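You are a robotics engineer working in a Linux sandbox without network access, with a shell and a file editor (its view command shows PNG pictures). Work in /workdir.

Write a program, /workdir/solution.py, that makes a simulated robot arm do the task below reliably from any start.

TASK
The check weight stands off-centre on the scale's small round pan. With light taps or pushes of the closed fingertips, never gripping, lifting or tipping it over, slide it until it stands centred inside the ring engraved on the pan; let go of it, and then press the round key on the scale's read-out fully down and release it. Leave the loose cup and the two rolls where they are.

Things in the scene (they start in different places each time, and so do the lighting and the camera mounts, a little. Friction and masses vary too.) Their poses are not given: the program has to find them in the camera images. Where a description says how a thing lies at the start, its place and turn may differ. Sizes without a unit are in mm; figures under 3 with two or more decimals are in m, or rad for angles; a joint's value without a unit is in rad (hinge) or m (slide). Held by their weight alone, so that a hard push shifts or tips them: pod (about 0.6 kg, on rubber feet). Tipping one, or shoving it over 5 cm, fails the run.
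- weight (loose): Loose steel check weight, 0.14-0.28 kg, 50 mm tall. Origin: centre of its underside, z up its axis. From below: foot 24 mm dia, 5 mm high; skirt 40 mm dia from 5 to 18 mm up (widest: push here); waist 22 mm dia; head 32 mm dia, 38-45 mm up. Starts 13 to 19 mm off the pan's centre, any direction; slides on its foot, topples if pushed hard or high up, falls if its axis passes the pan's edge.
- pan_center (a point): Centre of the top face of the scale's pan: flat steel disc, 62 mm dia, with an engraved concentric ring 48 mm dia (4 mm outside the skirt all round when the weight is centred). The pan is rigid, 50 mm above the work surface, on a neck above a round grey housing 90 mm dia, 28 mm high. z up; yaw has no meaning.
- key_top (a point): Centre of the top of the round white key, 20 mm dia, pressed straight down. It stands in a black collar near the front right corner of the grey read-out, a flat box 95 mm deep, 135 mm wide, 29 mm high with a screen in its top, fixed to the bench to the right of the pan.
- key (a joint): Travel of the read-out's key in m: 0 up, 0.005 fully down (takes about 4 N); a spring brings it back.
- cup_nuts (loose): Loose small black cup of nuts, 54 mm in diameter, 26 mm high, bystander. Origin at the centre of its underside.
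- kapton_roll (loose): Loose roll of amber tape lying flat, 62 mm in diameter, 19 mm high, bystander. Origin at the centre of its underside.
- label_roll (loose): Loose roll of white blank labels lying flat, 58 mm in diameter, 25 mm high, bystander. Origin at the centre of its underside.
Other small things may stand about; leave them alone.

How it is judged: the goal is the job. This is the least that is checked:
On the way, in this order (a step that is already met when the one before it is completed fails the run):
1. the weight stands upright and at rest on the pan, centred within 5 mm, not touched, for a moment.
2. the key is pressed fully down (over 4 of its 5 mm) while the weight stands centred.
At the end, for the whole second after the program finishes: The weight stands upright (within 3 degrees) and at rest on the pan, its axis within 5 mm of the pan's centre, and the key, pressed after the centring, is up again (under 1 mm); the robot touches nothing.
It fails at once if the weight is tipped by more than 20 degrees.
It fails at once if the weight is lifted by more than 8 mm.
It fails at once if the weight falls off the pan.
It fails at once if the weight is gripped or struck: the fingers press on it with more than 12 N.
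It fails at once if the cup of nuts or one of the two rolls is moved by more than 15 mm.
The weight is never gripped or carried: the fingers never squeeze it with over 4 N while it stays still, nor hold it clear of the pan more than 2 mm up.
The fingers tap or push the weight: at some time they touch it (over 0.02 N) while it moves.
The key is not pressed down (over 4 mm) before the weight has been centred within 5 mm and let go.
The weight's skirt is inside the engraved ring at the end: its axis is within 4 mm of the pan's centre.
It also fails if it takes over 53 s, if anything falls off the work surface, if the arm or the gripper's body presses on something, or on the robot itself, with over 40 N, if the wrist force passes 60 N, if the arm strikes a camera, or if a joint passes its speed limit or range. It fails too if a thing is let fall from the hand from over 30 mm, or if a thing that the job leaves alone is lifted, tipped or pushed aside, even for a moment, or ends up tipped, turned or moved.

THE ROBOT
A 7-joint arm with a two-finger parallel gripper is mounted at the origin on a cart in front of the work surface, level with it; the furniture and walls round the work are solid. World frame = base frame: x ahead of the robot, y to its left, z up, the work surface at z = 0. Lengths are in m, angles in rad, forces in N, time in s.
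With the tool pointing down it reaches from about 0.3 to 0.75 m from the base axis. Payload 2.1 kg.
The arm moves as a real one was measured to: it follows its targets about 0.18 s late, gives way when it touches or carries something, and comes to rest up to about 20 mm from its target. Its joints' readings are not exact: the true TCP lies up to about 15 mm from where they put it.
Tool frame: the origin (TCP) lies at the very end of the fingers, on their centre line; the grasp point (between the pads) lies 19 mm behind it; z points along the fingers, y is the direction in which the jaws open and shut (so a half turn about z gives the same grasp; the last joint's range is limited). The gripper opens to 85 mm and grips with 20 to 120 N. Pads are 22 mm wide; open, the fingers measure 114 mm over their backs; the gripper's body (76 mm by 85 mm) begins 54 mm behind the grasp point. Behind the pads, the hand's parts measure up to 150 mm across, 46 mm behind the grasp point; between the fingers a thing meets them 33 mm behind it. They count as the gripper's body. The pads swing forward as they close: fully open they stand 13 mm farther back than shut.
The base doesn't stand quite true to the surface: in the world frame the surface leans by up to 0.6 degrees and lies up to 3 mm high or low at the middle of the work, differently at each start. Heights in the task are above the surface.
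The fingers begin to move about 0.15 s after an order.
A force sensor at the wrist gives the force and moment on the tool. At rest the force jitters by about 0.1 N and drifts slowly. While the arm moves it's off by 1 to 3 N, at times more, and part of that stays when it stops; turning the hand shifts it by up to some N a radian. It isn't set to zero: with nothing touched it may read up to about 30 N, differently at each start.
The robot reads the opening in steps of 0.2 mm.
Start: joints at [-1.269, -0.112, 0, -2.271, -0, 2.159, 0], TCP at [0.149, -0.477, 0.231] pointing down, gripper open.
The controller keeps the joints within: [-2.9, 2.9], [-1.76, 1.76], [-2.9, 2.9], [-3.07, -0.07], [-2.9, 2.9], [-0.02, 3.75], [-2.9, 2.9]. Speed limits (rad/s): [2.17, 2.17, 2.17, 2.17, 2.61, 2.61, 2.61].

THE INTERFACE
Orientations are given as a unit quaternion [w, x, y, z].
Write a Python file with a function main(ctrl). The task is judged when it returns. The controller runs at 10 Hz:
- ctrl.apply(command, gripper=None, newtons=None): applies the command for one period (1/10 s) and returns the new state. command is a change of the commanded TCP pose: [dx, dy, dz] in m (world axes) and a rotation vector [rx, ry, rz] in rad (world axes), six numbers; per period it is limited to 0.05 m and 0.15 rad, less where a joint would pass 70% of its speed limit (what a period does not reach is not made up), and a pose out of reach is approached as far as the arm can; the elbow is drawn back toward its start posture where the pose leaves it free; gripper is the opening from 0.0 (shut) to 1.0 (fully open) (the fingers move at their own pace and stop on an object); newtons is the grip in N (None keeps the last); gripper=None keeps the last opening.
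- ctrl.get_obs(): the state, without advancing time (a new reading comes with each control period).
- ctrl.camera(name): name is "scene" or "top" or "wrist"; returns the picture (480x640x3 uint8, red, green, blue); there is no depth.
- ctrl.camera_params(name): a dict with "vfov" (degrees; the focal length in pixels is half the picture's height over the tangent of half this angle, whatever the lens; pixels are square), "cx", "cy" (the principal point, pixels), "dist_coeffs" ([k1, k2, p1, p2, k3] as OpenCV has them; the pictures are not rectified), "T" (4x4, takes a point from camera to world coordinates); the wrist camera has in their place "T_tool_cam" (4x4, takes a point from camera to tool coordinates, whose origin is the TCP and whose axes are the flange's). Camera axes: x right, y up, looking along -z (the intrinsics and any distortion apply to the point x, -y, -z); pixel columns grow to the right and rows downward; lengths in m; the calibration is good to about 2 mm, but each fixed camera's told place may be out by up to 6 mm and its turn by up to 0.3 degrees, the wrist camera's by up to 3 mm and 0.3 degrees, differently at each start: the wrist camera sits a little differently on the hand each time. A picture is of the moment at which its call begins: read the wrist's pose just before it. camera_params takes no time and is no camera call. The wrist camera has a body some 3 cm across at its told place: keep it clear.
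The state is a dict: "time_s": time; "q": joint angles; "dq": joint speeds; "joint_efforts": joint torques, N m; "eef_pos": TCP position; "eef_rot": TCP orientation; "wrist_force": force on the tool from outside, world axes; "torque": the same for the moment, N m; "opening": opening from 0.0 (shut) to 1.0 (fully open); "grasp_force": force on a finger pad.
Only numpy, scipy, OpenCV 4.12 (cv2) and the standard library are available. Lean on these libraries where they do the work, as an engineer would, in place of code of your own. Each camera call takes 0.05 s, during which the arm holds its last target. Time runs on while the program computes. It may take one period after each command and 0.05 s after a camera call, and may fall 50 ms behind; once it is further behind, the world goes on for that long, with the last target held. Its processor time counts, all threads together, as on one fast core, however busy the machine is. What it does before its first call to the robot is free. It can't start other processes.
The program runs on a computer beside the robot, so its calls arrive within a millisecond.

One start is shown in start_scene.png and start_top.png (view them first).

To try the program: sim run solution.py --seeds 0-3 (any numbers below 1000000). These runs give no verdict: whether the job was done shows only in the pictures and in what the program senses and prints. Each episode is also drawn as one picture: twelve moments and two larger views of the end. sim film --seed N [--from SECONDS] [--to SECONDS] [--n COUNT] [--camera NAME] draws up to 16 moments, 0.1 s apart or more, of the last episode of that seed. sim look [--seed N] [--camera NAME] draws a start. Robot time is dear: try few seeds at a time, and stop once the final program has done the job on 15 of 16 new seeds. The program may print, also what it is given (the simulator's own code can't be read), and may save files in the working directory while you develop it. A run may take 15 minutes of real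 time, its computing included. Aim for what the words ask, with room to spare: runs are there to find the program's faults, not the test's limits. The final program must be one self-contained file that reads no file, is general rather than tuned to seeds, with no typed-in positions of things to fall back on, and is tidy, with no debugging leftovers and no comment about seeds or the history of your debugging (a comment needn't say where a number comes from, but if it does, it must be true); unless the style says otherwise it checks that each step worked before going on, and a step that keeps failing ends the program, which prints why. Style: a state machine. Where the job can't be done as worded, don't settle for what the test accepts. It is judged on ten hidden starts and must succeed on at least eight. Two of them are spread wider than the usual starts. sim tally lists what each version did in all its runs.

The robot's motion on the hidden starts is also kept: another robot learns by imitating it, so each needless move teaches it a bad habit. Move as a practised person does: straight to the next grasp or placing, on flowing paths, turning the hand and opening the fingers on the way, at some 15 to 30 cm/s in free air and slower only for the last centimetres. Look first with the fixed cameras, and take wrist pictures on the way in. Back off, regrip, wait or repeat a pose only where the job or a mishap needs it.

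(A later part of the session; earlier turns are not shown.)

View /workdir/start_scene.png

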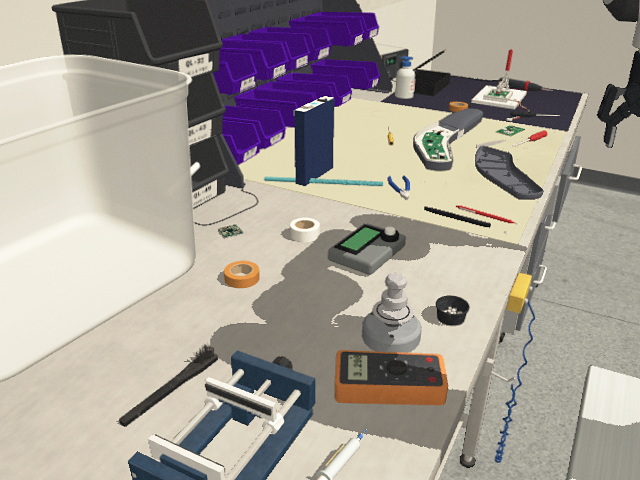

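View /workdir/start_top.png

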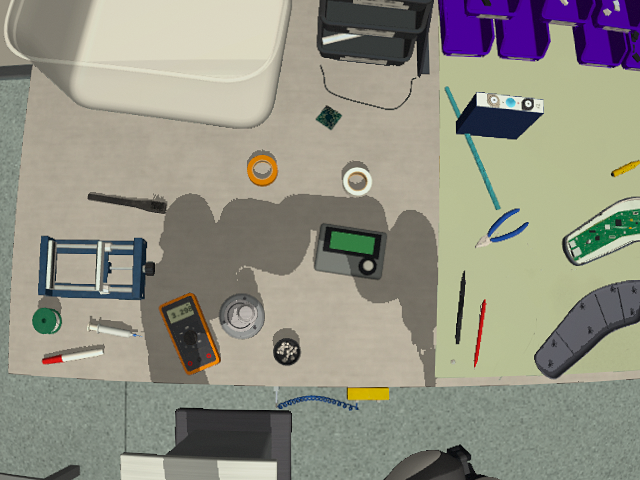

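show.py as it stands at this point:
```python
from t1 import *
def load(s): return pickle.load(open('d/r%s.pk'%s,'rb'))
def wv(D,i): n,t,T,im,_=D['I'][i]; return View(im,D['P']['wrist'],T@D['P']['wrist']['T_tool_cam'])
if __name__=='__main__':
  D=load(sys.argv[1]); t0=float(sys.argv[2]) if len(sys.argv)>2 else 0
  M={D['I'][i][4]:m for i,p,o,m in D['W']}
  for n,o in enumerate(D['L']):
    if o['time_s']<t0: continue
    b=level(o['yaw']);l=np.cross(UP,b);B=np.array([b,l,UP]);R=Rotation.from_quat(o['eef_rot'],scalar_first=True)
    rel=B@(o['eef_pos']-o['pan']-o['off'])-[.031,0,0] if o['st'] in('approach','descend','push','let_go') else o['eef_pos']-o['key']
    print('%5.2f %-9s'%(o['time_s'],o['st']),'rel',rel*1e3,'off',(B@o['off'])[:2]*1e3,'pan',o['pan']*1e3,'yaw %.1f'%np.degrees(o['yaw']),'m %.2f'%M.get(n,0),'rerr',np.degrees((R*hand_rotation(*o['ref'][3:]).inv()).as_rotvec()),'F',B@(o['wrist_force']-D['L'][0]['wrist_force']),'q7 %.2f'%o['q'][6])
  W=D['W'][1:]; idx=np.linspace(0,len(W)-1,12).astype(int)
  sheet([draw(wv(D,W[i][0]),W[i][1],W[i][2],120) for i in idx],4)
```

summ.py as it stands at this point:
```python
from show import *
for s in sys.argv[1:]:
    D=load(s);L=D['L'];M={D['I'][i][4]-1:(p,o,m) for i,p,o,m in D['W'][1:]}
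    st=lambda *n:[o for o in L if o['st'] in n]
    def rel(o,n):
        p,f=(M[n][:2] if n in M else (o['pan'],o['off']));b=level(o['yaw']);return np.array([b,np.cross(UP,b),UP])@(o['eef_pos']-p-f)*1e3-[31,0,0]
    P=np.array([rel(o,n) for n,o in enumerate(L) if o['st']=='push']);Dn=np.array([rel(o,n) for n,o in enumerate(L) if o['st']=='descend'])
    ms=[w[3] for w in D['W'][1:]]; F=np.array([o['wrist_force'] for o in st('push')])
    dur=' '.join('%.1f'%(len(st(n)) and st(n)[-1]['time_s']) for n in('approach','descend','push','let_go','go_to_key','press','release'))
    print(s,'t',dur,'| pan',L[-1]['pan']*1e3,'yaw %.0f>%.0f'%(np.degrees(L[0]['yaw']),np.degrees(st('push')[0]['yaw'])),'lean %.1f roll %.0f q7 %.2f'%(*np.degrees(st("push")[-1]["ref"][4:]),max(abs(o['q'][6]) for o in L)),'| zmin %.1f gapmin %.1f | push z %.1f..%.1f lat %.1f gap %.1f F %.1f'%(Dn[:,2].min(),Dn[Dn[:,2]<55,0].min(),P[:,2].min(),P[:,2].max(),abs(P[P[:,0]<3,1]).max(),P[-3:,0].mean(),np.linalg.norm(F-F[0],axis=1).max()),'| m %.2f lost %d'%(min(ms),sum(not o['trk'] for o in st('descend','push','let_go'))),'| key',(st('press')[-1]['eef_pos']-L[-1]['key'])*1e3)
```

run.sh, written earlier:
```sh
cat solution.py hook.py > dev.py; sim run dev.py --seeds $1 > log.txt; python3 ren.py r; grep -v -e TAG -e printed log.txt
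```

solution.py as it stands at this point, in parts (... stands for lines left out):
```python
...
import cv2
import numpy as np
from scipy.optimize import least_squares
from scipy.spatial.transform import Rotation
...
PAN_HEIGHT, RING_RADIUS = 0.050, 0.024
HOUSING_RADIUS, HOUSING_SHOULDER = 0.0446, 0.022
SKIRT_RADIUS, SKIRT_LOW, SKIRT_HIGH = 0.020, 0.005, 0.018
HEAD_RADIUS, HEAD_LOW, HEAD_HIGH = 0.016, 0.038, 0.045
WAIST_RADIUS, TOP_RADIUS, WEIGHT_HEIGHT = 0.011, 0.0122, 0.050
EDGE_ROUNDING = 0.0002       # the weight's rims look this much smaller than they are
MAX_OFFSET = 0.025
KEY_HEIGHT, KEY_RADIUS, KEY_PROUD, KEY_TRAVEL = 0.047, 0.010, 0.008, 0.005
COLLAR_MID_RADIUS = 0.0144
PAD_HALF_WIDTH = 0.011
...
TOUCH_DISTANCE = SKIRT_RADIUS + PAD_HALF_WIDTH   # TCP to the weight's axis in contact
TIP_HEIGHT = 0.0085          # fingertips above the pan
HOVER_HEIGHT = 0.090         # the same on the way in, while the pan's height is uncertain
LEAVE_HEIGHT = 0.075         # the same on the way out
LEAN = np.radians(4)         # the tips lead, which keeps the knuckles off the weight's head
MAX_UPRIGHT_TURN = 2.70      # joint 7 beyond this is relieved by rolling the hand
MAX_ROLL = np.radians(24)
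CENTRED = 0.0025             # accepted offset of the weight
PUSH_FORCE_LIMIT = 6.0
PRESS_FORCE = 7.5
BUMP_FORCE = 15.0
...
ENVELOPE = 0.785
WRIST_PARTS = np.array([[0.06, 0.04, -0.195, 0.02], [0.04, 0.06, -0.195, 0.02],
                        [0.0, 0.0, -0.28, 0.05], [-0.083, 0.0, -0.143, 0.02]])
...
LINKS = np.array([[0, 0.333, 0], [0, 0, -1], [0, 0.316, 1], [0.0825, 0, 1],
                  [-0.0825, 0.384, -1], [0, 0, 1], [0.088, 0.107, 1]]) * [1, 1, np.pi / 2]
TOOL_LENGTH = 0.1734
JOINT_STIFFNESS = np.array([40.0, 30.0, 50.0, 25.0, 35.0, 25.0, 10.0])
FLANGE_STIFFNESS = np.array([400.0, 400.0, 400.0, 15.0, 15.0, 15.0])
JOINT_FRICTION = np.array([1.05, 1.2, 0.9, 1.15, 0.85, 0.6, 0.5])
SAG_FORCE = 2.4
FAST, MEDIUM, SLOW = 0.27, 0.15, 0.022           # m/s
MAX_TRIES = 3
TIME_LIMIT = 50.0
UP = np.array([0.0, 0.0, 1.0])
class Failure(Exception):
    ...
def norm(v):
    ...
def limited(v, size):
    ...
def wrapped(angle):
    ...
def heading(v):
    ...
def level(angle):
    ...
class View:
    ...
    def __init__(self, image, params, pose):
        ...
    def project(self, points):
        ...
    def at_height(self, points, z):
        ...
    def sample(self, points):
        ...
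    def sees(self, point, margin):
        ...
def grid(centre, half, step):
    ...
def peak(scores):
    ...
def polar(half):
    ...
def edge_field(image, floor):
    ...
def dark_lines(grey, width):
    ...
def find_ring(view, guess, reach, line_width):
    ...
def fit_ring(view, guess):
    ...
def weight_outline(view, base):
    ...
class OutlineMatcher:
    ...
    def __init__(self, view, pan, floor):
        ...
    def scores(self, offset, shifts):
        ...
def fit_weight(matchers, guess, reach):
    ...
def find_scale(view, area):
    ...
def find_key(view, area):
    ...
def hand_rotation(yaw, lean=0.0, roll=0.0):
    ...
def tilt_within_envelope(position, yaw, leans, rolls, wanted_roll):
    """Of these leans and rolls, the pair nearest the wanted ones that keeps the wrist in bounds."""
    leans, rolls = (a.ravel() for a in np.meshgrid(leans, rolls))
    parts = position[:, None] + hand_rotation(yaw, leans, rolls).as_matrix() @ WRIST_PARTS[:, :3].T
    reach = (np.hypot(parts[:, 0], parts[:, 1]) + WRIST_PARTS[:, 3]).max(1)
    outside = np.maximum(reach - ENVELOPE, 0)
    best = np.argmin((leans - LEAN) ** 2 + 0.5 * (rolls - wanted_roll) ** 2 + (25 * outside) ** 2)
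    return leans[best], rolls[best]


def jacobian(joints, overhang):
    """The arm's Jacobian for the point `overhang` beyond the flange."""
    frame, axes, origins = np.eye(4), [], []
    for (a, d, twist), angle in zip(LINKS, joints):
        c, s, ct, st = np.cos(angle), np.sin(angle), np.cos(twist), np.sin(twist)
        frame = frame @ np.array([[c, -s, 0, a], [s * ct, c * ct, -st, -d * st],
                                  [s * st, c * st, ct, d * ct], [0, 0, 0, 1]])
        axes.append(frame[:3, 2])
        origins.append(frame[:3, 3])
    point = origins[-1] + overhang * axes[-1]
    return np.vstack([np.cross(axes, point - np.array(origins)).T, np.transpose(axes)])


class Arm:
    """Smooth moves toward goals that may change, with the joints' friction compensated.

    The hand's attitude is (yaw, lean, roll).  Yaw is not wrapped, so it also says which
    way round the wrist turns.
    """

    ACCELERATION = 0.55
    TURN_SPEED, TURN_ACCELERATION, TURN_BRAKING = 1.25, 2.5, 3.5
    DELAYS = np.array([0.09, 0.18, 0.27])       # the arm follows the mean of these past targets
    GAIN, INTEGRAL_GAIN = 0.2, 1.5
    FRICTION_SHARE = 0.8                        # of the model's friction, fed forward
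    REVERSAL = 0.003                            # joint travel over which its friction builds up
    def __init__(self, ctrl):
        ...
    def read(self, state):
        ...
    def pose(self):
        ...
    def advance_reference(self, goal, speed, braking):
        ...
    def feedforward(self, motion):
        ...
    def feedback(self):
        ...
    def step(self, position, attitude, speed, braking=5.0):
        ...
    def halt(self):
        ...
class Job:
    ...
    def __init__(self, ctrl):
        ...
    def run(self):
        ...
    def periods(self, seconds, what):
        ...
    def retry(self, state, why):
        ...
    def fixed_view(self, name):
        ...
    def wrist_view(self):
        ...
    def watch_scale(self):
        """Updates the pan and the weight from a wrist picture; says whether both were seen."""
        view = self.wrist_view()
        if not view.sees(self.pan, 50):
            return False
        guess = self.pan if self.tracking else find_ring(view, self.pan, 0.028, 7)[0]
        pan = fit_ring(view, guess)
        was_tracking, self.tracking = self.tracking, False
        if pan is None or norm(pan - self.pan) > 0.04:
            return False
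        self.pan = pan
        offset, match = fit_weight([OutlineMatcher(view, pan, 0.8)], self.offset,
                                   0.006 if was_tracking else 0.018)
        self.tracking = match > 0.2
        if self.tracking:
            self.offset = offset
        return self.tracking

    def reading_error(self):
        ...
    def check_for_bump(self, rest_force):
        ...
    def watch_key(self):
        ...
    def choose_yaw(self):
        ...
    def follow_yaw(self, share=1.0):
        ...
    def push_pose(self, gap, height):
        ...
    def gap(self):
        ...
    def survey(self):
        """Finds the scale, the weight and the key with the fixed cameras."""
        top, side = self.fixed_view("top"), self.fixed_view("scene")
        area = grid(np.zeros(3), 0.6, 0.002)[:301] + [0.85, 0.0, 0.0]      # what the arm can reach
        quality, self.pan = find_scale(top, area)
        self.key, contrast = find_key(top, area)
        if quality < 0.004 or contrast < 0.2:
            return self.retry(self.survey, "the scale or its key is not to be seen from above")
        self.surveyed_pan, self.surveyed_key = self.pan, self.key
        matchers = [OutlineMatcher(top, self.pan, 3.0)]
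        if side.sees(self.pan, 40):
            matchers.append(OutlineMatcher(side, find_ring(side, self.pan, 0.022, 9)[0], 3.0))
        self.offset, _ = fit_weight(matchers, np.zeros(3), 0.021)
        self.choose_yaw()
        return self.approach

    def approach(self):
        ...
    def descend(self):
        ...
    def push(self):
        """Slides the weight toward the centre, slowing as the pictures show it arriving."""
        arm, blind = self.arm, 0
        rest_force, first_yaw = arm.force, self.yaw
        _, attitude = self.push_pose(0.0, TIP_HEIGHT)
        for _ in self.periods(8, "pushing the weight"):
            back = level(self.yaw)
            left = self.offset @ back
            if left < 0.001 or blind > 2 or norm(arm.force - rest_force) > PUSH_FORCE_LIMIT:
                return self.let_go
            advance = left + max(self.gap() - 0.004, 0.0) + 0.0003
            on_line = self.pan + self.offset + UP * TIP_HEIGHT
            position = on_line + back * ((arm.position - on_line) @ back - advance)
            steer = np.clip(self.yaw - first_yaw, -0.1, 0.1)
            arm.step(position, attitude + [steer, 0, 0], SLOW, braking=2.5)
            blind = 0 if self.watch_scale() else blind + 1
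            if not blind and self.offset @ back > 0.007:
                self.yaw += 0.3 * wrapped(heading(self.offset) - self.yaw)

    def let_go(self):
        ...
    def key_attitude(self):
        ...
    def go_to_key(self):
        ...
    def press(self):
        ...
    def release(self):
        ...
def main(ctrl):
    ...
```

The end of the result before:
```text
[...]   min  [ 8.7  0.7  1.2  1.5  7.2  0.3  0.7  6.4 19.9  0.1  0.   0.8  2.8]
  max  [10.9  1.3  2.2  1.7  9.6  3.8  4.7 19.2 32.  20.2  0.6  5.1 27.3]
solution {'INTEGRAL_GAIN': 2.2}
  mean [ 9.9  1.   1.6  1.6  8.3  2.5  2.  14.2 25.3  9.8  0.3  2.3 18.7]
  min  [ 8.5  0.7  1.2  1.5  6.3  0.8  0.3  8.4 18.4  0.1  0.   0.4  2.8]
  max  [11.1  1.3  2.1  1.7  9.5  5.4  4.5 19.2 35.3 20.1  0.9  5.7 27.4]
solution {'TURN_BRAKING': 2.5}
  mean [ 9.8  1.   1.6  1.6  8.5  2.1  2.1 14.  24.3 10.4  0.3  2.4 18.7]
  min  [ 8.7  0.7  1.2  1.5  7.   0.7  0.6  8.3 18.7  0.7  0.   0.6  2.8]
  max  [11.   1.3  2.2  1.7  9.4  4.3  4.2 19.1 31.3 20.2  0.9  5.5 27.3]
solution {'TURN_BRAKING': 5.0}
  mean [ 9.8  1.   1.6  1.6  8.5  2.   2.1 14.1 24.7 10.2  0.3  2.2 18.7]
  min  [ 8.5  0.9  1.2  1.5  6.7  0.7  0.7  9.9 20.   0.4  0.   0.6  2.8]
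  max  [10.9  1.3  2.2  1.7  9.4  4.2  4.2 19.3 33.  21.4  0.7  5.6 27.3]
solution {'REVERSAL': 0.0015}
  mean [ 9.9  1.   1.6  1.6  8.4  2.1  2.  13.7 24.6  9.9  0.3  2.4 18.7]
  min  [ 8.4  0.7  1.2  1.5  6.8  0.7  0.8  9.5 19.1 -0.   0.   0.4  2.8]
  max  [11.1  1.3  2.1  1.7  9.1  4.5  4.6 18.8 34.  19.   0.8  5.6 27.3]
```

```bash
cd /workdir; python3 - <<'E'
s=open('solution.py').read()
def rep(a,b):
    global s
    assert s.count(a)==1,a
    s=s.replace(a,b)
rep("= 0.2, 1.5","= 0.25, 1.2")
rep('''        was_tracking, self.tracking = self.tracking, False
''','''        low = self.arm.position[2] < self.pan[2] + WEIGHT_HEIGHT
        reach = 0.007 if self.tracking and low else 0.018
        self.tracking = False
''')
rep('''self.offset,
                                   0.006 if was_tracking else 0.018)''',"self.offset, reach)")
rep('''            advance = left + max(self.gap() - 0.004, 0.0) + 0.0003
            on_line = self.pan + self.offset + UP * TIP_HEIGHT
            position = on_line + back * ((arm.position - on_line) @ back - advance)
''','''            if not blind:
                advance = left + max(self.gap() - 0.004, 0.0) + 0.0003
                on_line = self.pan + self.offset + UP * TIP_HEIGHT
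                position = on_line + back * ((arm.position - on_line) @ back - advance)
''')
rep("area = grid(np.zeros(3), 0.6, 0.002)[:301] + [0.85, 0.0, 0.0]      # what the arm can reach","square = grid(np.zeros(3), 0.85, 0.002)\n        area = square[square[:, 0, 0] > 0.25][:, np.abs(square[0, :, 1]) < 0.6]     # within reach")
rep("leans, rolls = (a.ravel()","leans, rolls = (a.ravel()")
open('solution.py','w').write(s)
E
cat > t5.py <<'E'
from show import *
for s in sys.argv[1:]:
    D=load(s);r=[];b=[]
    for i,p,o,m in D['W'][1:]:
        M=OutlineMatcher(wv(D,i),p,.8);sh=grid(np.zeros(3),.018,.0006).reshape(-1,3);sh=sh[np.linalg.norm(o+sh,axis=1)<.025];sc=M.scores(o,sh)
        r.append(sc[np.linalg.norm(sh,axis=1)>.0025].max()/m);b.append(m)
    print(s,'match %.2f..%.2f'%(min(b),max(b)),'rival/best worst %.2f median %.2f'%(max(r),np.median(r)),'at',np.argmax(r),'of',len(r))
E
python3 t5.py 0 1 2 3 106 123 130 144; sh run.sh 4-7; python3 summ.py 4 5 6 7;  python3 show.py 6 2.3 | cut -c1-190
```

```text
0 match 0.31..0.46 rival/best worst 0.70 median 0.48 at 27 of 29
1 match 0.39..0.49 rival/best worst 0.53 median 0.46 at 28 of 29
2 match 0.22..0.57 rival/best worst 0.69 median 0.44 at 0 of 29
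3 match 0.37..0.54 rival/best worst 0.72 median 0.56 at 25 of 26
106 match 0.50..0.57 rival/best worst 0.51 median 0.43 at 22 of 27
123 match 0.41..0.52 rival/best worst 0.49 median 0.43 at 14 of 25
130 match 0.49..0.59 rival/best worst 0.61 median 0.48 at 3 of 28
144 match 0.37..0.54 rival/best worst 0.58 median 0.47 at 2 of 30
seed 4: ran (11.64 s, 0.19 s of it while the program computed)
  peaks (forces smoothed over 0.04 s; joint_speed as a share of its limit): {'wrist_N': 9.56, 'joint_speed': 0.26}
    weight is 0.7 mm off centre
    key went down about 5 mm under 9.8 N
    done
seed 5: ran (12.32 s, 0.23 s of it while the program computed)
  peaks (forces smoothed over 0.04 s; joint_speed as a share of its limit): {'wrist_N': 10.07, 'joint_speed': 0.28}
    weight is 0.8 mm off centre
    key went down about 7 mm under 9.6 N
    done
seed 6: ran (11.92 s, 0.17 s of it while the program computed)
  peaks (forces smoothed over 0.04 s; joint_speed as a share of its limit): {'wrist_N': 9.63, 'joint_speed': 0.34}
    weight is 0.3 mm off centre
    key went down about 5 mm under 8.4 N
    done
seed 7: ran (12.35 s, 0.2 s of it while the program computed)
  peaks (forces smoothed over 0.04 s; joint_speed as a share of its limit): {'wrist_N': 12.3, 'joint_speed': 0.27}
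    weight is 1.1 mm off centre
    key went down about 7 mm under 11.1 N
    done
seed 4 drawn, picture: /workdir/pics/film_40_4.png
seed 5 drawn, picture: /workdir/pics/film_40_5.png
seed 6 drawn, picture: /workdir/pics/film_40_6.png
seed 7 drawn, picture: /workdir/pics/film_40_7.png
4 run
4 t 2.8 4.1 5.6 6.5 8.0 9.7 10.3 | pan [565.4 -56.6  59. ] yaw 32>37 lean 4.0 roll 0 q7 1.20 | zmin 10.2 gapmin 13.1 | push z 8.9..11.6 lat 4.2 gap 0.9 F 1.4 | m 0.22 lost 0 | key [-0.9 -0.6  1.3]
5 t 3.0 4.0 5.8 6.7 8.4 10.3 11.0 | pan [ 667.4 -133.4   58.7] yaw 106>108 lean 4.0 roll 0 q7 2.70 | zmin 11.1 gapmin 12.6 | push z 8.9..13.0 lat 1.5 gap 1.8 F 1.4 | m 0.49 lost 0 | key [ 0.2  1.  -6.2]
6 t 3.2 4.3 5.6 6.5 8.0 9.9 10.6 | pan [ 547.7 -107.8   63.8] yaw 133>131 lean 4.0 roll 0 q7 2.74 | zmin 11.4 gapmin 12.8 | push z 9.0..12.6 lat 1.3 gap -0.3 F 0.7 | m 0.49 lost 0 | key [ 0.5  1.1 -4.8]
7 t 2.9 4.1 5.8 6.7 8.2 10.3 11.1 | pan [600.7 -56.1  62.9] yaw 73>75 lean 4.0 roll 0 q7 2.06 | zmin 10.3 gapmin 11.5 | push z 9.5..10.0 lat 4.6 gap 0.2 F 1.0 | m 0.41 lost 0 | key [-0.1  1.2 -8.9]
 2.38 approach  rel [ -4.4 196.9 124.6] off [12.  0.] pan [ 540. -103.   50.] yaw 133.0 m 0.00 rerr [  0.8  -0.7 -13.5] F [ 1.1  5.1 -0.8] q7 -1.45
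 2.48 approach  rel [ -1.1 180.1 120.1] off [12.  0.] pan [ 540. -103.   50.] yaw 133.0 m 0.00 rerr [  0.7  -0.5 -13.5] F [0.1 5.2 0.1] q7 -1.53
 2.58 approach  rel [  1.4 163.5 116.8] off [12.  0.] pan [ 540. -103.   50.] yaw 133.0 m 0.00 rerr [  0.5  -0.3 -13.3] F [-1.2  4.7  1.1] q7 -1.60
 2.67 approach  rel [  2.6 145.7 114.9] off [12.  0.] pan [ 540. -103.   50.] yaw 133.0 m 0.00 rerr [  0.4  -0.2 -13.3] F [-0.3  4.8 -0.3] q7 -1.68
 2.77 approach  rel [  4.1 127.1 112.9] off [12.  0.] pan [ 540. -103.   50.] yaw 133.0 m 0.00 rerr [  0.4  -0.1 -13.3] F [-2.   5.7  0.9] q7 -1.76
 2.88 approach  rel [  6.1 108.7 110.2] off [12.  0.] pan [ 540. -103.   50.] yaw 133.0 m 0.00 rerr [  0.4  -0.1 -13.3] F [-1.3  5.5 -0.4] q7 -1.85
 2.98 approach  rel [  8.6  90.5 107. ] off [12.  0.] pan [ 540. -103.   50.] yaw 133.0 m 0.00 rerr [  0.4  -0.1 -13.3] F [-1.3  6.2 -0.4] q7 -1.93
 3.08 approach  rel [ 11.3  72.5 103.6] off [12.  0.] pan [ 540. -103.   50.] yaw 133.0 m 0.00 rerr [  0.4   0.  -12.4] F [-1.8  4.1  0.5] q7 -2.01
 3.23 approach  rel [20.3 50.7 84.7] off [13.6  0. ] pan [ 546.7 -107.6   64.1] yaw 131.4 m 0.56 rerr [ 0.4  0.1 -8.5] F [-2.5  3.3  0.6] q7 -2.11
 3.38 descend   rel [22.6 32.5 83.1] off [13.6  0. ] pan [ 547.2 -107.7   64.4] yaw 131.4 m 0.61 rerr [ 0.4  0.3 -7.5] F [-2.2  4.4  0.3] q7 -2.18
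 3.52 descend   rel [21.6 17.3 81.9] off [13.8 -0.1] pan [ 547.6 -107.7   63.9] yaw 131.1 m 0.58 rerr [ 0.2  0.1 -4.6] F [-3.8  4.  -0.8] q7 -2.24
 3.67 descend   rel [21.3  4.8 71.4] off [13.5 -0. ] pan [ 547.8 -107.8   64. ] yaw 130.9 m 0.51 rerr [-0.  -0.1 -2.2] F [-2.4  3.4 -0.8] q7 -2.27
 3.83 descend   rel [20.7  1.1 50.3] off [13.8 -0.1] pan [ 547.9 -107.7   64.1] yaw 130.2 m 0.52 rerr [-0.1 -0.1 -0.6] F [-3.   4.2 -0.2] q7 -2.27
 3.98 descend   rel [19.5  1.2 28.5] off [13.5  0.1] pan [ 548.1 -107.3   64.1] yaw 130.5 m 0.56 rerr [ 0.1  0.2 -0.2] F [-2.8  3.4 -0.8] q7 -2.27
 4.12 descend   rel [17.1  3.7 15.1] off [13.5  0. ] pan [ 548.1 -106.9   64.1] yaw 130.7 m 0.56 rerr [ 0.3  0.4 -0.4] F [-3.1  4.8 -1.5] q7 -2.27
 4.28 descend   rel [12.9  3.5 11.5] off [13.6  0.1] pan [ 548.1 -106.7   64. ] yaw 131.1 m 0.56 rerr [ 0.3  0.3 -0.8] F [-3.1  3.9 -0.2] q7 -2.27
 4.42 push      rel [ 9.3  1.9 11.9] off [13.6  0. ] pan [ 547.9 -106.6   64. ] yaw 131.3 m 0.57 rerr [ 0.2  0.2 -0.6] F [-2.7  4.1 -0. ] q7 -2.28
 4.58 push      rel [ 6.7  1.3 12.6] off [13.5 -0.1] pan [ 547.9 -106.7   63.9] yaw 131.2 m 0.61 rerr [ 0.1  0.  -0.2] F [-3.4  4.3  0.1] q7 -2.29
 4.72 push      rel [ 4.1  1.2 12.1] off [13.5 -0.1] pan [ 547.8 -106.7   63.9] yaw 131.0 m 0.61 rerr [0.  0.  0.1] F [-3.   4.2 -0.1] q7 -2.30
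 4.88 push      rel [ 1.4  1.4 10.9] off [13.5 -0. ] pan [ 547.8 -106.7   63.9] yaw 131.0 m 0.59 rerr [0.  0.1 0.1] F [-3.1  3.9 -0.2] q7 -2.30
 5.03 push      rel [-1.7  1.3  9.8] off [13.5 -0. ] pan [ 547.7 -106.7   63.9] yaw 130.9 m 0.60 rerr [-0.   0.1  0.2] F [-2.7  4.1  0.4] q7 -2.30
 5.17 push      rel [-3.4  0.7  9.5] off [11.9  0. ] pan [ 547.7 -106.8   63.9] yaw 130.9 m 0.60 rerr [-0.1 -0.   0.2] F [-3.1  4.2  0.2] q7 -2.31
 5.33 push      rel [-3.7  0.8  9.4] off [ 8.8 -0.2] pan [ 547.7 -106.9   63.9] yaw 130.5 m 0.60 rerr [-0.2 -0.1  0.4] F [-2.9  4.3 -0. ] q7 -2.31
 5.47 push      rel [-3.   0.9  9.2] off [ 5.3 -0.3] pan [ 547.6 -106.9   63.8] yaw 130.5 m 0.61 rerr [-0.2 -0.1  0.3] F [-3.1  3.9  0.6] q7 -2.31
 5.62 push      rel [-2.   0.7  8.9] off [ 2.6 -0.1] pan [ 547.5 -106.9   63.8] yaw 130.5 m 0.59 rerr [-0.3 -0.1  0.3] F [-3.1  4.2  0.4] q7 -2.31
 5.78 let_go    rel [-1.1  0.8  8.7] off [ 0.9 -0.2] pan [ 547.5 -106.9   63.8] yaw 130.5 m 0.61 rerr [-0.4 -0.   0.3] F [-3.4  4.5  0.4] q7 -2.31
 5.92 let_go    rel [ 4.9 -1.9  9.5] off [ 0.  -0.3] pan [ 547.5 -106.9   63.9] yaw 130.5 m 0.57 rerr [-0.1  0.1  0.4] F [-3.   4.1 -0. ] q7 -2.31
 6.08 let_go    rel [12.5 -5.  13.5] off [ 0.  -0.3] pan [ 547.6 -106.9   63.8] yaw 130.5 m 0.60 rerr [0.1 0.1 0.6] F [-2.5  4.   0.3] q7 -2.31
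 6.22 let_go    rel [15.3 -4.1 22.5] off [ 0.  -0.3] pan [ 547.8 -106.9   63.8] yaw 130.5 m 0.56 rerr [0.3 0.2 0.2] F [-2.8  4.8 -0.1] q7 -2.31
 6.38 let_go    rel [15.1 -1.6 40.5] off [ 0.3 -0.3] pan [ 547.9 -107.    64. ] yaw 130.5 m 0.54 rerr [ 0.3  0.3 -0.1] F [-2.7  4.3 -0.2] q7 -2.32
 6.53 let_go    rel [13.7 -0.6 62.8] off [ 0.2 -0.1] pan [ 547.8 -107.3   63.9] yaw 130.5 m 0.52 rerr [ 0.1  0.1 -0.2] F [-3.1  4.7  0.2] q7 -2.33
 6.67 go_to_key rel [  2.1 339.2  79.7] off [ 0.2 -0.2] pan [ 547.7 -107.8   63.8] yaw 130.5 m 0.49 rerr [-0.  -0.2  3. ] F [-2.9  3.7  0.7] q7 -2.34
 6.78 go_to_key rel [  1.2 335.1  82.4] off [ 0.2 -0.2] pan [ 547.7 -107.8   63.8] yaw 130.5 m 0.00 rerr [-0.  -0.2  7.9] F [-2.2  3.   0.9] q7 -2.33
 6.88 go_to_key rel [ -0.2 322.3  83.1] off [ 0.2 -0.2] pan [ 547.7 -107.8   63.8] yaw 130.5 m 0.00 rerr [ 0.  -0.2  6.8] F [-2.8  3.8  0.2] q7 -2.29
 6.97 go_to_key rel [ -0.9 301.6  83.5] off [ 0.2 -0.2] pan [ 547.7 -107.8   63.8] yaw 130.5 m 0.00 rerr [-0.  -0.2  4.4] F [-2.5  4.1  1.4] q7 -2.27
 7.08 go_to_key rel [ -1.1 275.8  83.6] off [ 0.2 -0.2] pan [ 547.7 -107.8   63.8] yaw 130.5 m 0.00 rerr [-0.1 -0.2  2.5] F [-1.6  4.6  0.7] q7 -2.27
 7.17 go_to_key rel [ -1.3 248.   83.1] off [ 0.2 -0.2] pan [ 547.7 -107.8   63.8] yaw 130.5 m 0.00 rerr [-1.3 -0.8  1.3] F [-3.2  4.5  0.7] q7 -2.30
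 7.28 go_to_key rel [ -2.9 221.1  82.3] off [ 0.2 -0.2] pan [ 547.7 -107.8   63.8] yaw 130.5 m 0.00 rerr [-1.5 -0.9  0.6] F [-3.1  4.7 -0.1] q7 -2.35
 7.38 go_to_key rel [ -4.2 194.2  81.9] off [ 0.2 -0.2] pan [ 547.7 -107.8   63.8] yaw 130.5 m 0.00 rerr [-1.2 -0.6  0.2] F [-2.6  4.2  0.3] q7 -2.41
 7.47 go_to_key rel [ -4.5 167.   81.8] off [ 0.2 -0.2] pan [ 547.7 -107.8   63.8] yaw 130.5 m 0.00 rerr [-0.9 -0.4  0.1] F [-4.4  4.4 -0.6] q7 -2.46
 7.58 go_to_key rel [ -4.4 140.1  81.3] off [ 0.2 -0.2] pan [ 547.7 -107.8   63.8] yaw 130.5 m 0.00 rerr [-0.6 -0.3 -0. ] F [-3.6  5.9 -0.3] q7 -2.52
 7.67 go_to_key rel [ -4.4 113.6  80.4] off [ 0.2 -0.2] pan [ 547.7 -107.8   63.8] yaw 130.5 m 0.00 rerr [-0.4 -0.2 -0.1] F [-3.4  4.  -0.4] q7 -2.56
 7.78 go_to_key rel [-4.6 87.9 79.4] off [ 0.2 -0.2] pan [ 547.7 -107.8   63.8] yaw 130.5 m 0.00 rerr [-0.3 -0.2 -0.1] F [-3.2  4.6  0.4] q7 -2.61
 7.88 go_to_key rel [-4.8 64.1 78.3] off [ 0.2 -0.2] pan [ 547.7 -107.8   63.8] yaw 130.5 m 0.00 rerr [-0.2 -0.1 -0.2] F [-3.2  4.8  0.8] q7 -2.64
 8.03 go_to_key rel [ 1.7 38.4 76.5] off [ 0.2 -0.2] pan [ 547.7 -107.8   63.8] yaw 130.5 m 0.00 rerr [-0.1  0.  -0. ] F [-3.5  5.6 -0.5] q7 -2.68
 8.18 press     rel [ 2.6 21.4 74.6] off [ 0.2 -0.2] pan [ 547.7 -107.8   63.8] yaw 130.5 m 0.00 rerr [-0.1  0.1  0.1] F [-3.2  4.5  0.3] q7 -2.70
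 8.32 press     rel [ 1.8  9.9 69.4] off [ 0.2 -0.2] pan [ 547.7 -107.8   63.8] yaw 130.5 m 0.00 rerr [-0.  -0.   0.1] F [-3.   4.8  1.1] q7 -2.72
 8.47 press     rel [-1.5  1.3 55.1] off [ 0.2 -0.2] pan [ 547.7 -107.8   63.8] yaw 130.5 m 0.00 rerr [0. 0. 0.] F [-2.   4.8  0.4] q7 -2.73
 8.62 press     rel [-2.2 -1.8 34.4] off [ 0.2 -0.2] pan [ 547.7 -107.8   63.8] yaw 130.5 m 0.00 rerr [-0.   0.1 -0.2] F [-2.8  5.1 -0.4] q7 -2.74
 8.72 press     rel [-1.4 -1.  21.4] off [ 0.2 -0.2] pan [ 547.7 -107.8   63.8] yaw 130.5 m 0.00 rerr [-0.   0.2 -0.1] F [-2.9  4.8 -0.2] q7 -2.74
 8.82 press     rel [-0.3  0.3 11.5] off [ 0.2 -0.2] pan [ 547.7 -107.8   63.8] yaw 130.5 m 0.00 rerr [0.  0.3 0.1] F [-2.6  4.4 -0.9] q7 -2.74
 8.93 press     rel [0.5 1.3 6. ] off [ 0.2 -0.2] pan [ 547.7 -107.8   63.8] yaw 130.5 m 0.00 rerr [0.  0.3 0.2] F [-2.3  4.6 -0.6] q7 -2.74
 9.03 press     rel [1.  1.8 4.2] off [ 0.2 -0.2] pan [ 547.7 -107.8   63.8] yaw 130.5 m 0.00 rerr [0.  0.2 0.2] F [-2.7  4.  -0.1] q7 -2.74
 9.12 press     rel [1.3 1.7 4.1] off [ 0.2 -0.2] pan [ 547.7 -107.8   63.8] yaw 130.5 m 0.00 rerr [0.1 0.1 0.2] F [-2.8  4.3 -0.2] q7 -2.74
 9.22 press     rel [1.2 1.3 3.9] off [ 0.2 -0.2] pan [ 547.7 -107.8   63.8] yaw 130.5 m 0.00 rerr [0.1 0.  0.1] F [-3.   4.7 -0. ] q7 -2.74
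 9.32 press     rel [0.8 1.1 2.8] off [ 0.2 -0.2] pan [ 547.7 -107.8   63.8] yaw 130.5 m 0.00 rerr [ 0.2 -0.1  0. ] F [-3.2  4.5 -0.1] q7 -2.74
 9.43 press     rel [0.4 1.1 0.7] off [ 0.2 -0.2] pan [ 547.7 -107.8   63.8] yaw 130.5 m 0.00 rerr [ 0.2 -0.1 -0. ] F [-3.   4.5 -0.2] q7 -2.74
 9.53 press     rel [ 0.4  1.1 -1.4] off [ 0.2 -0.2] pan [ 547.7 -107.8   63.8] yaw 130.5 m 0.00 rerr [ 0.2 -0.2 -0. ] F [-2.   5.   1.7] q7 -2.74
 9.62 press     rel [ 0.4  1.1 -2.7] off [ 0.2 -0.2] pan [ 547.7 -107.8   63.8] yaw 130.5 m 0.00 rerr [ 0.3 -0.2 -0.1] F [-2.1  5.   2.8] q7 -2.74
 9.72 press     rel [ 0.4  1.1 -3.6] off [ 0.2 -0.2] pan [ 547.7 -107.8   63.8] yaw 130.5 m 0.00 rerr [ 0.3 -0.3 -0.1] F [-1.4  5.1  3.2] q7 -2.74
 9.82 press     rel [ 0.5  1.1 -4.7] off [ 0.2 -0.2] pan [ 547.7 -107.8   63.8] yaw 130.5 m 0.00 rerr [ 0.4 -0.3 -0.1] F [-0.9  5.6  7.1] q7 -2.74
 9.93 press     rel [ 0.5  1.1 -4.8] off [ 0.2 -0.2] pan [ 547.7 -107.8   63.8] yaw 130.5 m 0.00 rerr [ 0.4 -0.4 -0.1] F [0.8 5.6 8.2] q7 -2.74
10.03 release   rel [ 0.5  1.1 -4.8] off [ 0.2 -0.2] pan [ 547.7 -107.8   63.8] yaw 130.5 m 0.00 rerr [ 0.4 -0.4 -0.1] F [0.2 5.5 8.7] q7 -2.74
10.12 release   rel [ 0.6  1.1 -3.5] off [ 0.2 -0.2] pan [ 547.7 -107.8   63.8] yaw 130.5 m 0.00 rerr [ 0.4 -0.4 -0.1] F [-1.9  5.8  2.6] q7 -2.74
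10.22 release   rel [0.5 1.2 2. ] off [ 0.2 -0.2] pan [ 547.7 -107.8   63.8] yaw 130.5 m 0.00 rerr [ 0.4 -0.4 -0. ] F [-2.8  5.2 -0. ] q7 -2.74
10.32 release   rel [-0.   1.4 11. ] off [ 0.2 -0.2] pan [ 547.7 -107.8   63.8] yaw 130.5 m 0.00 rerr [ 0.3 -0.2  0.2] F [-2.4  5.  -1.1] q7 -2.74
10.43 release   rel [-0.7  1.3 22.3] off [ 0.2 -0.2] pan [ 547.7 -107.8   63.8] yaw 130.5 m 0.00 rerr [ 0.2 -0.1  0.5] F [-2.3  4.9 -0.7] q7 -2.74
10.53 release   rel [-0.8  1.  32.6] off [ 0.2 -0.2] pan [ 547.7 -107.8   63.8] yaw 130.5 m 0.00 rerr [ 0.  -0.1  0.7] F [-2.6  4.   0.1] q7 -2.74
10.62 release   rel [-0.8  0.8 38.8] off [ 0.2 -0.2] pan [ 547.7 -107.8   63.8] yaw 130.5 m 0.00 rerr [-0.  -0.2  0.8] F [-2.9  4.6  0.5] q7 -2.74
```

```bash
cd /workdir; python3 show.py 7 2.8 | grep -E "desc|push|let" | cut -c1-160;python3 show.py 4 2.7 | grep -E "appr|desc|push|let" | cut -c1-160; python3 - <<'E'
from show import *
for s in (0,1,2,3,4,5,6,7,106,123,130,144):
    D=load(s);Tc=D['P']['wrist']['T_tool_cam'];v=View(np.zeros((480,640,3)),D['P']['wrist'],Tc)
    im=np.median([x[3][270:330,290:360].mean(2) for x in D['I'][-4:]],0)
    u=v.project(np.array([-.011,0,-.01]));r=int(u[1])-270+8;row=im[r:r+6].mean(0);c=int(u[0])-290;seg=row[c-12:c+13];w=np.clip((np.percentile(seg,75)+seg.min())/2-seg,0,None)
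    print(s,Tc[:3,3]*1e3,'lateral px %.1f'%((w*np.arange(c-12,c+13)).sum()/w.sum()+290-u[0]))
E
```

View /workdir/a.png

```text
 3.05 descend   rel [-5.8 30.3 82.8] off [16.3 -0. ] pan [600.2 -56.4  63.4] yaw 75.1 m 0.41 rerr [ 0.5 -0.1 -0.7] F [ 0.2  2.3 -0.4] q7 -1.14
 3.20 descend   rel [ 8.  20.8 79.3] off [16.7  0. ] pan [600.9 -56.5  63. ] yaw 75.3 m 0.44 rerr [ 0.6 -0.  -0.8] F [-1.2  2.5  0. ] q7 -1.13
 3.35 descend   rel [13.9 12.5 77.1] off [16.1  0. ] pan [601.2 -56.6  63.1] yaw 75.5 m 0.50 rerr [ 0.5 -0.1 -0.8] F [-1.1  2.8  0.5] q7 -1.13
 3.50 descend   rel [14.9  7.  70.6] off [16.2 -0.1] pan [601.2 -56.7  63. ] yaw 75.2 m 0.53 rerr [ 0.2 -0.1 -0.6] F [-1.   2.9  1.1] q7 -1.13
 3.65 descend   rel [14.4  3.7 52.9] off [16.3 -0. ] pan [601.1 -56.7  62.7] yaw 75.1 m 0.54 rerr [ 0.  -0.1 -0.1] F [-1.   2.9 -0. ] q7 -1.13
 3.80 descend   rel [14.5  2.3 30.6] off [16.3 -0. ] pan [601.1 -56.3  62.7] yaw 75.1 m 0.53 rerr [0.1 0.  0.2] F [-1.   2.9 -0.6] q7 -1.13
 3.95 descend   rel [13.8  1.9 15.3] off [16.5  0. ] pan [601.  -55.9  62.7] yaw 75.2 m 0.54 rerr [0.3 0.2 0.1] F [-1.8  3.  -0.4] q7 -1.13
 4.10 descend   rel [11.6  0.8 10.2] off [16.5  0. ] pan [600.9 -55.7  62.7] yaw 75.3 m 0.53 rerr [ 0.2  0.2 -0. ] F [-1.5  3.2 -0.2] q7 -1.13
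 4.25 push      rel [ 9.1 -0.9 10.1] off [16.5  0. ] pan [600.8 -55.6  62.6] yaw 75.3 m 0.52 rerr [-0.   0.  -0.2] F [-1.6  2.9 -0. ] q7 -1.13
 4.40 push      rel [ 6.  -2.3  9.9] off [16.3 -0. ] pan [600.7 -55.6  62.7] yaw 75.2 m 0.50 rerr [-0.2 -0.1 -0.1] F [-1.5  2.6 -0. ] q7 -1.14
 4.55 push      rel [ 1.4 -4.1  9.6] off [16.5  0.1] pan [600.7 -55.6  62.6] yaw 75.5 m 0.48 rerr [-0.3 -0.1 -0. ] F [-1.1  2.8  0.3] q7 -1.15
 4.70 push      rel [-1.8 -4.7  9.8] off [16.5  0.1] pan [600.5 -55.6  62.5] yaw 75.6 m 0.47 rerr [-0.5 -0.1  0.1] F [-1.1  2.7  0.1] q7 -1.15
 4.85 push      rel [-1.8 -3.3  9.7] off [14.5 -0. ] pan [600.5 -55.5  62.6] yaw 75.6 m 0.48 rerr [-0.5 -0.1  0.2] F [-0.7  3.  -0.2] q7 -1.16
 5.00 push      rel [-1.9 -2.5  9.7] off [12.3  0.2] pan [600.5 -55.5  62.6] yaw 76.0 m 0.47 rerr [-0.4 -0.  -0. ] F [-0.7  3.   0.3] q7 -1.17
 5.15 push      rel [-2.9 -2.6  9.6] off [10.2  0.3] pan [600.4 -55.5  62.6] yaw 76.8 m 0.45 rerr [-0.3 -0.  -0.4] F [-1.1  2.7 -0.1] q7 -1.18
 5.30 push      rel [-3.3 -3.   9.5] off [7.1 0.3] pan [600.4 -55.4  62.6] yaw 77.8 m 0.46 rerr [-0.3 -0.1 -0.8] F [-1.3  3.1 -0. ] q7 -1.20
 5.45 push      rel [-1.7 -2.9  9.6] off [3.6 0.6] pan [600.3 -55.4  62.6] yaw 77.8 m 0.46 rerr [-0.3 -0.1 -0.5] F [-0.5  2.9  0.4] q7 -1.22
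 5.60 push      rel [-0.4 -2.1  9.5] off [1.7 0.6] pan [600.3 -55.3  62.6] yaw 77.8 m 0.44 rerr [-0.3 -0.1 -0.2] F [-0.6  3.  -0. ] q7 -1.23
 5.75 push      rel [ 0.  -1.4  9.6] off [1.1 0.6] pan [600.2 -55.3  62.5] yaw 77.8 m 0.46 rerr [-0.2 -0.1  0. ] F [-0.8  2.8  0.7] q7 -1.24
 5.90 let_go    rel [ 0.1 -1.2  9.6] off [0.9 0.8] pan [600.2 -55.2  62.6] yaw 77.8 m 0.46 rerr [-0.2 -0.1  0.1] F [-1.4  3.1  0.2] q7 -1.24
 6.05 let_go    rel [ 6.8 -0.8 11.9] off [0.7 0.8] pan [600.3 -55.1  62.8] yaw 77.8 m 0.43 rerr [-0.  -0.1  0.2] F [-1.1  3.1 -0.7] q7 -1.24
 6.20 let_go    rel [16.5 -0.7 16.6] off [0.6 1. ] pan [600.4 -55.2  62.8] yaw 77.8 m 0.47 rerr [ 0.1 -0.1  0.6] F [-0.4  3.   0.1] q7 -1.24
 6.35 let_go    rel [20.6 -0.  24.5] off [0.5 0.7] pan [600.6 -55.3  62.9] yaw 77.8 m 0.51 rerr [0.5 0.1 0.1] F [-1.2  2.8 -0.1] q7 -1.24
 6.50 let_go    rel [18.7 -1.4 42.3] off [0.6 1. ] pan [600.8 -55.4  62.9] yaw 77.8 m 0.52 rerr [ 0.7  0.2 -0.4] F [-1.2  3.1  0.5] q7 -1.25
 6.65 let_go    rel [16.7 -2.3 64.5] off [0.6 1. ] pan [600.8 -55.8  62.9] yaw 77.8 m 0.49 rerr [ 0.7  0.1 -0.4] F [-1.1  2.2  1.7] q7 -1.26
 2.79 approach  rel [-53.8 -11.6 102.4] off [15.4  0. ] pan [554. -46.  50.] yaw 32.2 m 0.00 rerr [ 0.1 -0.4  0.3] F [ 2.9 -1.5  0. ] q7 -0.57
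 2.94 descend   rel [-25.4  10.5  88.5] off [15.3  0. ] pan [564.9 -57.   58.8] yaw 36.0 m 0.22 rerr [ 0.4 -0.3 -0.8] F [ 5.8 -0.2  0.2] q7 -0.52
 3.09 descend   rel [-6.9 11.  83.9] off [14.8  0.1] pan [565.5 -57.2  58.9] yaw 36.8 m 0.55 rerr [ 0.5 -0.2 -1.6] F [ 3.4 -1.8 -0.7] q7 -0.51
 3.24 descend   rel [ 3.5  6.9 80.4] off [15.   0.1] pan [565.7 -57.3  59. ] yaw 37.5 m 0.59 rerr [ 0.4 -0.3 -1.7] F [ 4.  -2.1 -0.6] q7 -0.51
 3.39 descend   rel [10.7  3.2 77.4] off [14.8  0.1] pan [565.7 -57.4  59.2] yaw 38.0 m 0.58 rerr [ 0.4 -0.3 -1.5] F [ 4.6 -2.8  0.3] q7 -0.53
 3.54 descend   rel [14.1  1.3 70.6] off [15. -0.] pan [565.7 -57.4  58.7] yaw 38.0 m 0.59 rerr [ 0.2 -0.2 -1. ] F [ 4.  -2.2  0.8] q7 -0.54
 3.69 descend   rel [15.7 -0.2 52.3] off [14.8 -0.1] pan [565.6 -57.3  58.9] yaw 37.6 m 0.57 rerr [-0.1 -0.2 -0.4] F [ 3.  -2.2  0.1] q7 -0.54
 3.84 descend   rel [16.  -1.6 30.2] off [14.8  0.1] pan [565.6 -56.9  58.9] yaw 38.1 m 0.60 rerr [-0.  -0.  -0.4] F [ 3.3 -1.9  0. ] q7 -0.54
 3.99 descend   rel [15.2 -1.1 15.4] off [14.8 -0.1] pan [565.4 -56.5  58.8] yaw 37.6 m 0.61 rerr [ 0.1  0.1 -0.3] F [ 3.  -2.5 -1.2] q7 -0.54
 4.14 descend   rel [13.2 -2.6 10.2] off [14.7  0. ] pan [565.3 -56.2  58.8] yaw 37.7 m 0.62 rerr [-0.   0.1 -0.4] F [ 3.1 -2.3 -0.2] q7 -0.54
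 4.29 push      rel [11.8 -4.1  9. ] off [14.8 -0. ] pan [565.2 -56.   58.8] yaw 37.5 m 0.61 rerr [-0.3 -0.  -0.3] F [ 3.4 -2.4 -0.5] q7 -0.54
 4.44 push      rel [ 8.9 -4.9  9. ] off [14.8 -0. ] pan [565.2 -56.   58.9] yaw 37.4 m 0.60 rerr [-0.4 -0.1 -0.4] F [ 3.5 -2.5 -0.3] q7 -0.54
 4.59 push      rel [ 4.1 -5.1 10.7] off [14.8 -0. ] pan [565.1 -55.9  58.8] yaw 37.4 m 0.61 rerr [-0.6 -0.1 -0.2] F [ 3.7 -2.  -0.1] q7 -0.54
 4.74 push      rel [ 0.4 -4.  11.6] off [14.8 -0. ] pan [565.1 -55.9  58.7] yaw 37.4 m 0.60 rerr [-0.4 -0.1  0.3] F [ 3.8 -2.4  0.3] q7 -0.56
 4.89 push      rel [-1.4 -3.2 11.3] off [14.2  0.1] pan [565.1 -55.8  58.7] yaw 37.6 m 0.58 rerr [-0.  -0.1  0.4] F [ 4.2 -2.1  0.6] q7 -0.57
 5.04 push      rel [-1.5 -2.6 10.7] off [12.   0.1] pan [565.  -55.7  58.8] yaw 37.8 m 0.57 rerr [ 0.1 -0.1  0.2] F [ 4.1 -2.1  0.2] q7 -0.58
 5.19 push      rel [-2.  -2.3  9.9] off [9.5 0.1] pan [565.  -55.6  58.9] yaw 38.2 m 0.56 rerr [ 0.1 -0.1 -0. ] F [ 3.9 -2.2  0.3] q7 -0.59
 5.34 push      rel [-2.  -2.1  9.5] off [6.7 0.4] pan [565.  -55.5  58.8] yaw 38.2 m 0.58 rerr [ 0.  -0.1 -0. ] F [ 3.5 -2.3  0.4] q7 -0.59
 5.49 push      rel [-1.  -1.6  9.2] off [3.8 0.3] pan [565.  -55.5  59. ] yaw 38.2 m 0.57 rerr [-0.  -0.1  0.1] F [ 4.2 -2.4  0.5] q7 -0.60
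 5.64 push      rel [-0.1 -1.3  9.2] off [1.9 0.5] pan [565.  -55.4  59. ] yaw 38.2 m 0.57 rerr [-0.  -0.1  0.1] F [ 4.3 -2.1  0.5] q7 -0.60
 5.79 let_go    rel [ 0.6 -1.   9.1] off [0.8 0.7] pan [565.  -55.4  59.1] yaw 38.2 m 0.54 rerr [-0.  -0.   0.1] F [ 3.5 -2.6  0.5] q7 -0.60
 5.94 let_go    rel [ 6.1  1.1 11.8] off [0.2 0.6] pan [565.  -55.3  59. ] yaw 38.2 m 0.55 rerr [ 0.1 -0.   0.1] F [ 3.  -2.4 -0.4] q7 -0.60
 6.09 let_go    rel [14.   3.6 17.2] off [0.3 0.8] pan [565.2 -55.3  59.2] yaw 38.2 m 0.56 rerr [ 0.2 -0.1  0.4] F [ 3.9 -2.  -0.2] q7 -0.60
 6.24 let_go    rel [17.9  3.7 24.6] off [0.3 0.8] pan [565.3 -55.6  59.1] yaw 38.2 m 0.56 rerr [0.3 0.  0.2] F [ 3.4 -1.9 -0.5] q7 -0.60
 6.39 let_go    rel [17.8  1.2 40.9] off [0.2 0.6] pan [565.4 -55.8  59.3] yaw 38.2 m 0.57 rerr [ 0.4  0.2 -0.1] F [ 3.6 -3.  -0.3] q7 -0.61
 6.54 let_go    rel [16.8 -1.  62.9] off [0.2 0.6] pan [565.4 -56.1  59.2] yaw 38.2 m 0.56 rerr [ 0.4  0.1 -0.2] F [ 4.3 -2.8  0.6] q7 -0.62
0 [ -83.1    2.1 -142.7] lateral px 1.6
1 [ -83.1    2.1 -142.7] lateral px -4.4
2 [ -83.1    2.1 -142.7] lateral px 0.2
3 [ -83.1    2.1 -142.7] lateral px -0.6
4 [ -83.1    2.1 -142.7] lateral px -1.0
5 [ -83.1    2.1 -142.7] lateral px 1.2
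6 [ -83.1    2.1 -142.7] lateral px 1.7
7 [ -83.1    2.1 -142.7] lateral px -3.0
106 [ -83.1    2.1 -142.7] lateral px -0.1
123 [ -83.1    2.1 -142.7] lateral px -2.0
130 [ -83.1    2.1 -142.7] lateral px 2.4
144 [ -83.1    2.1 -142.7] lateral px -3.0
```

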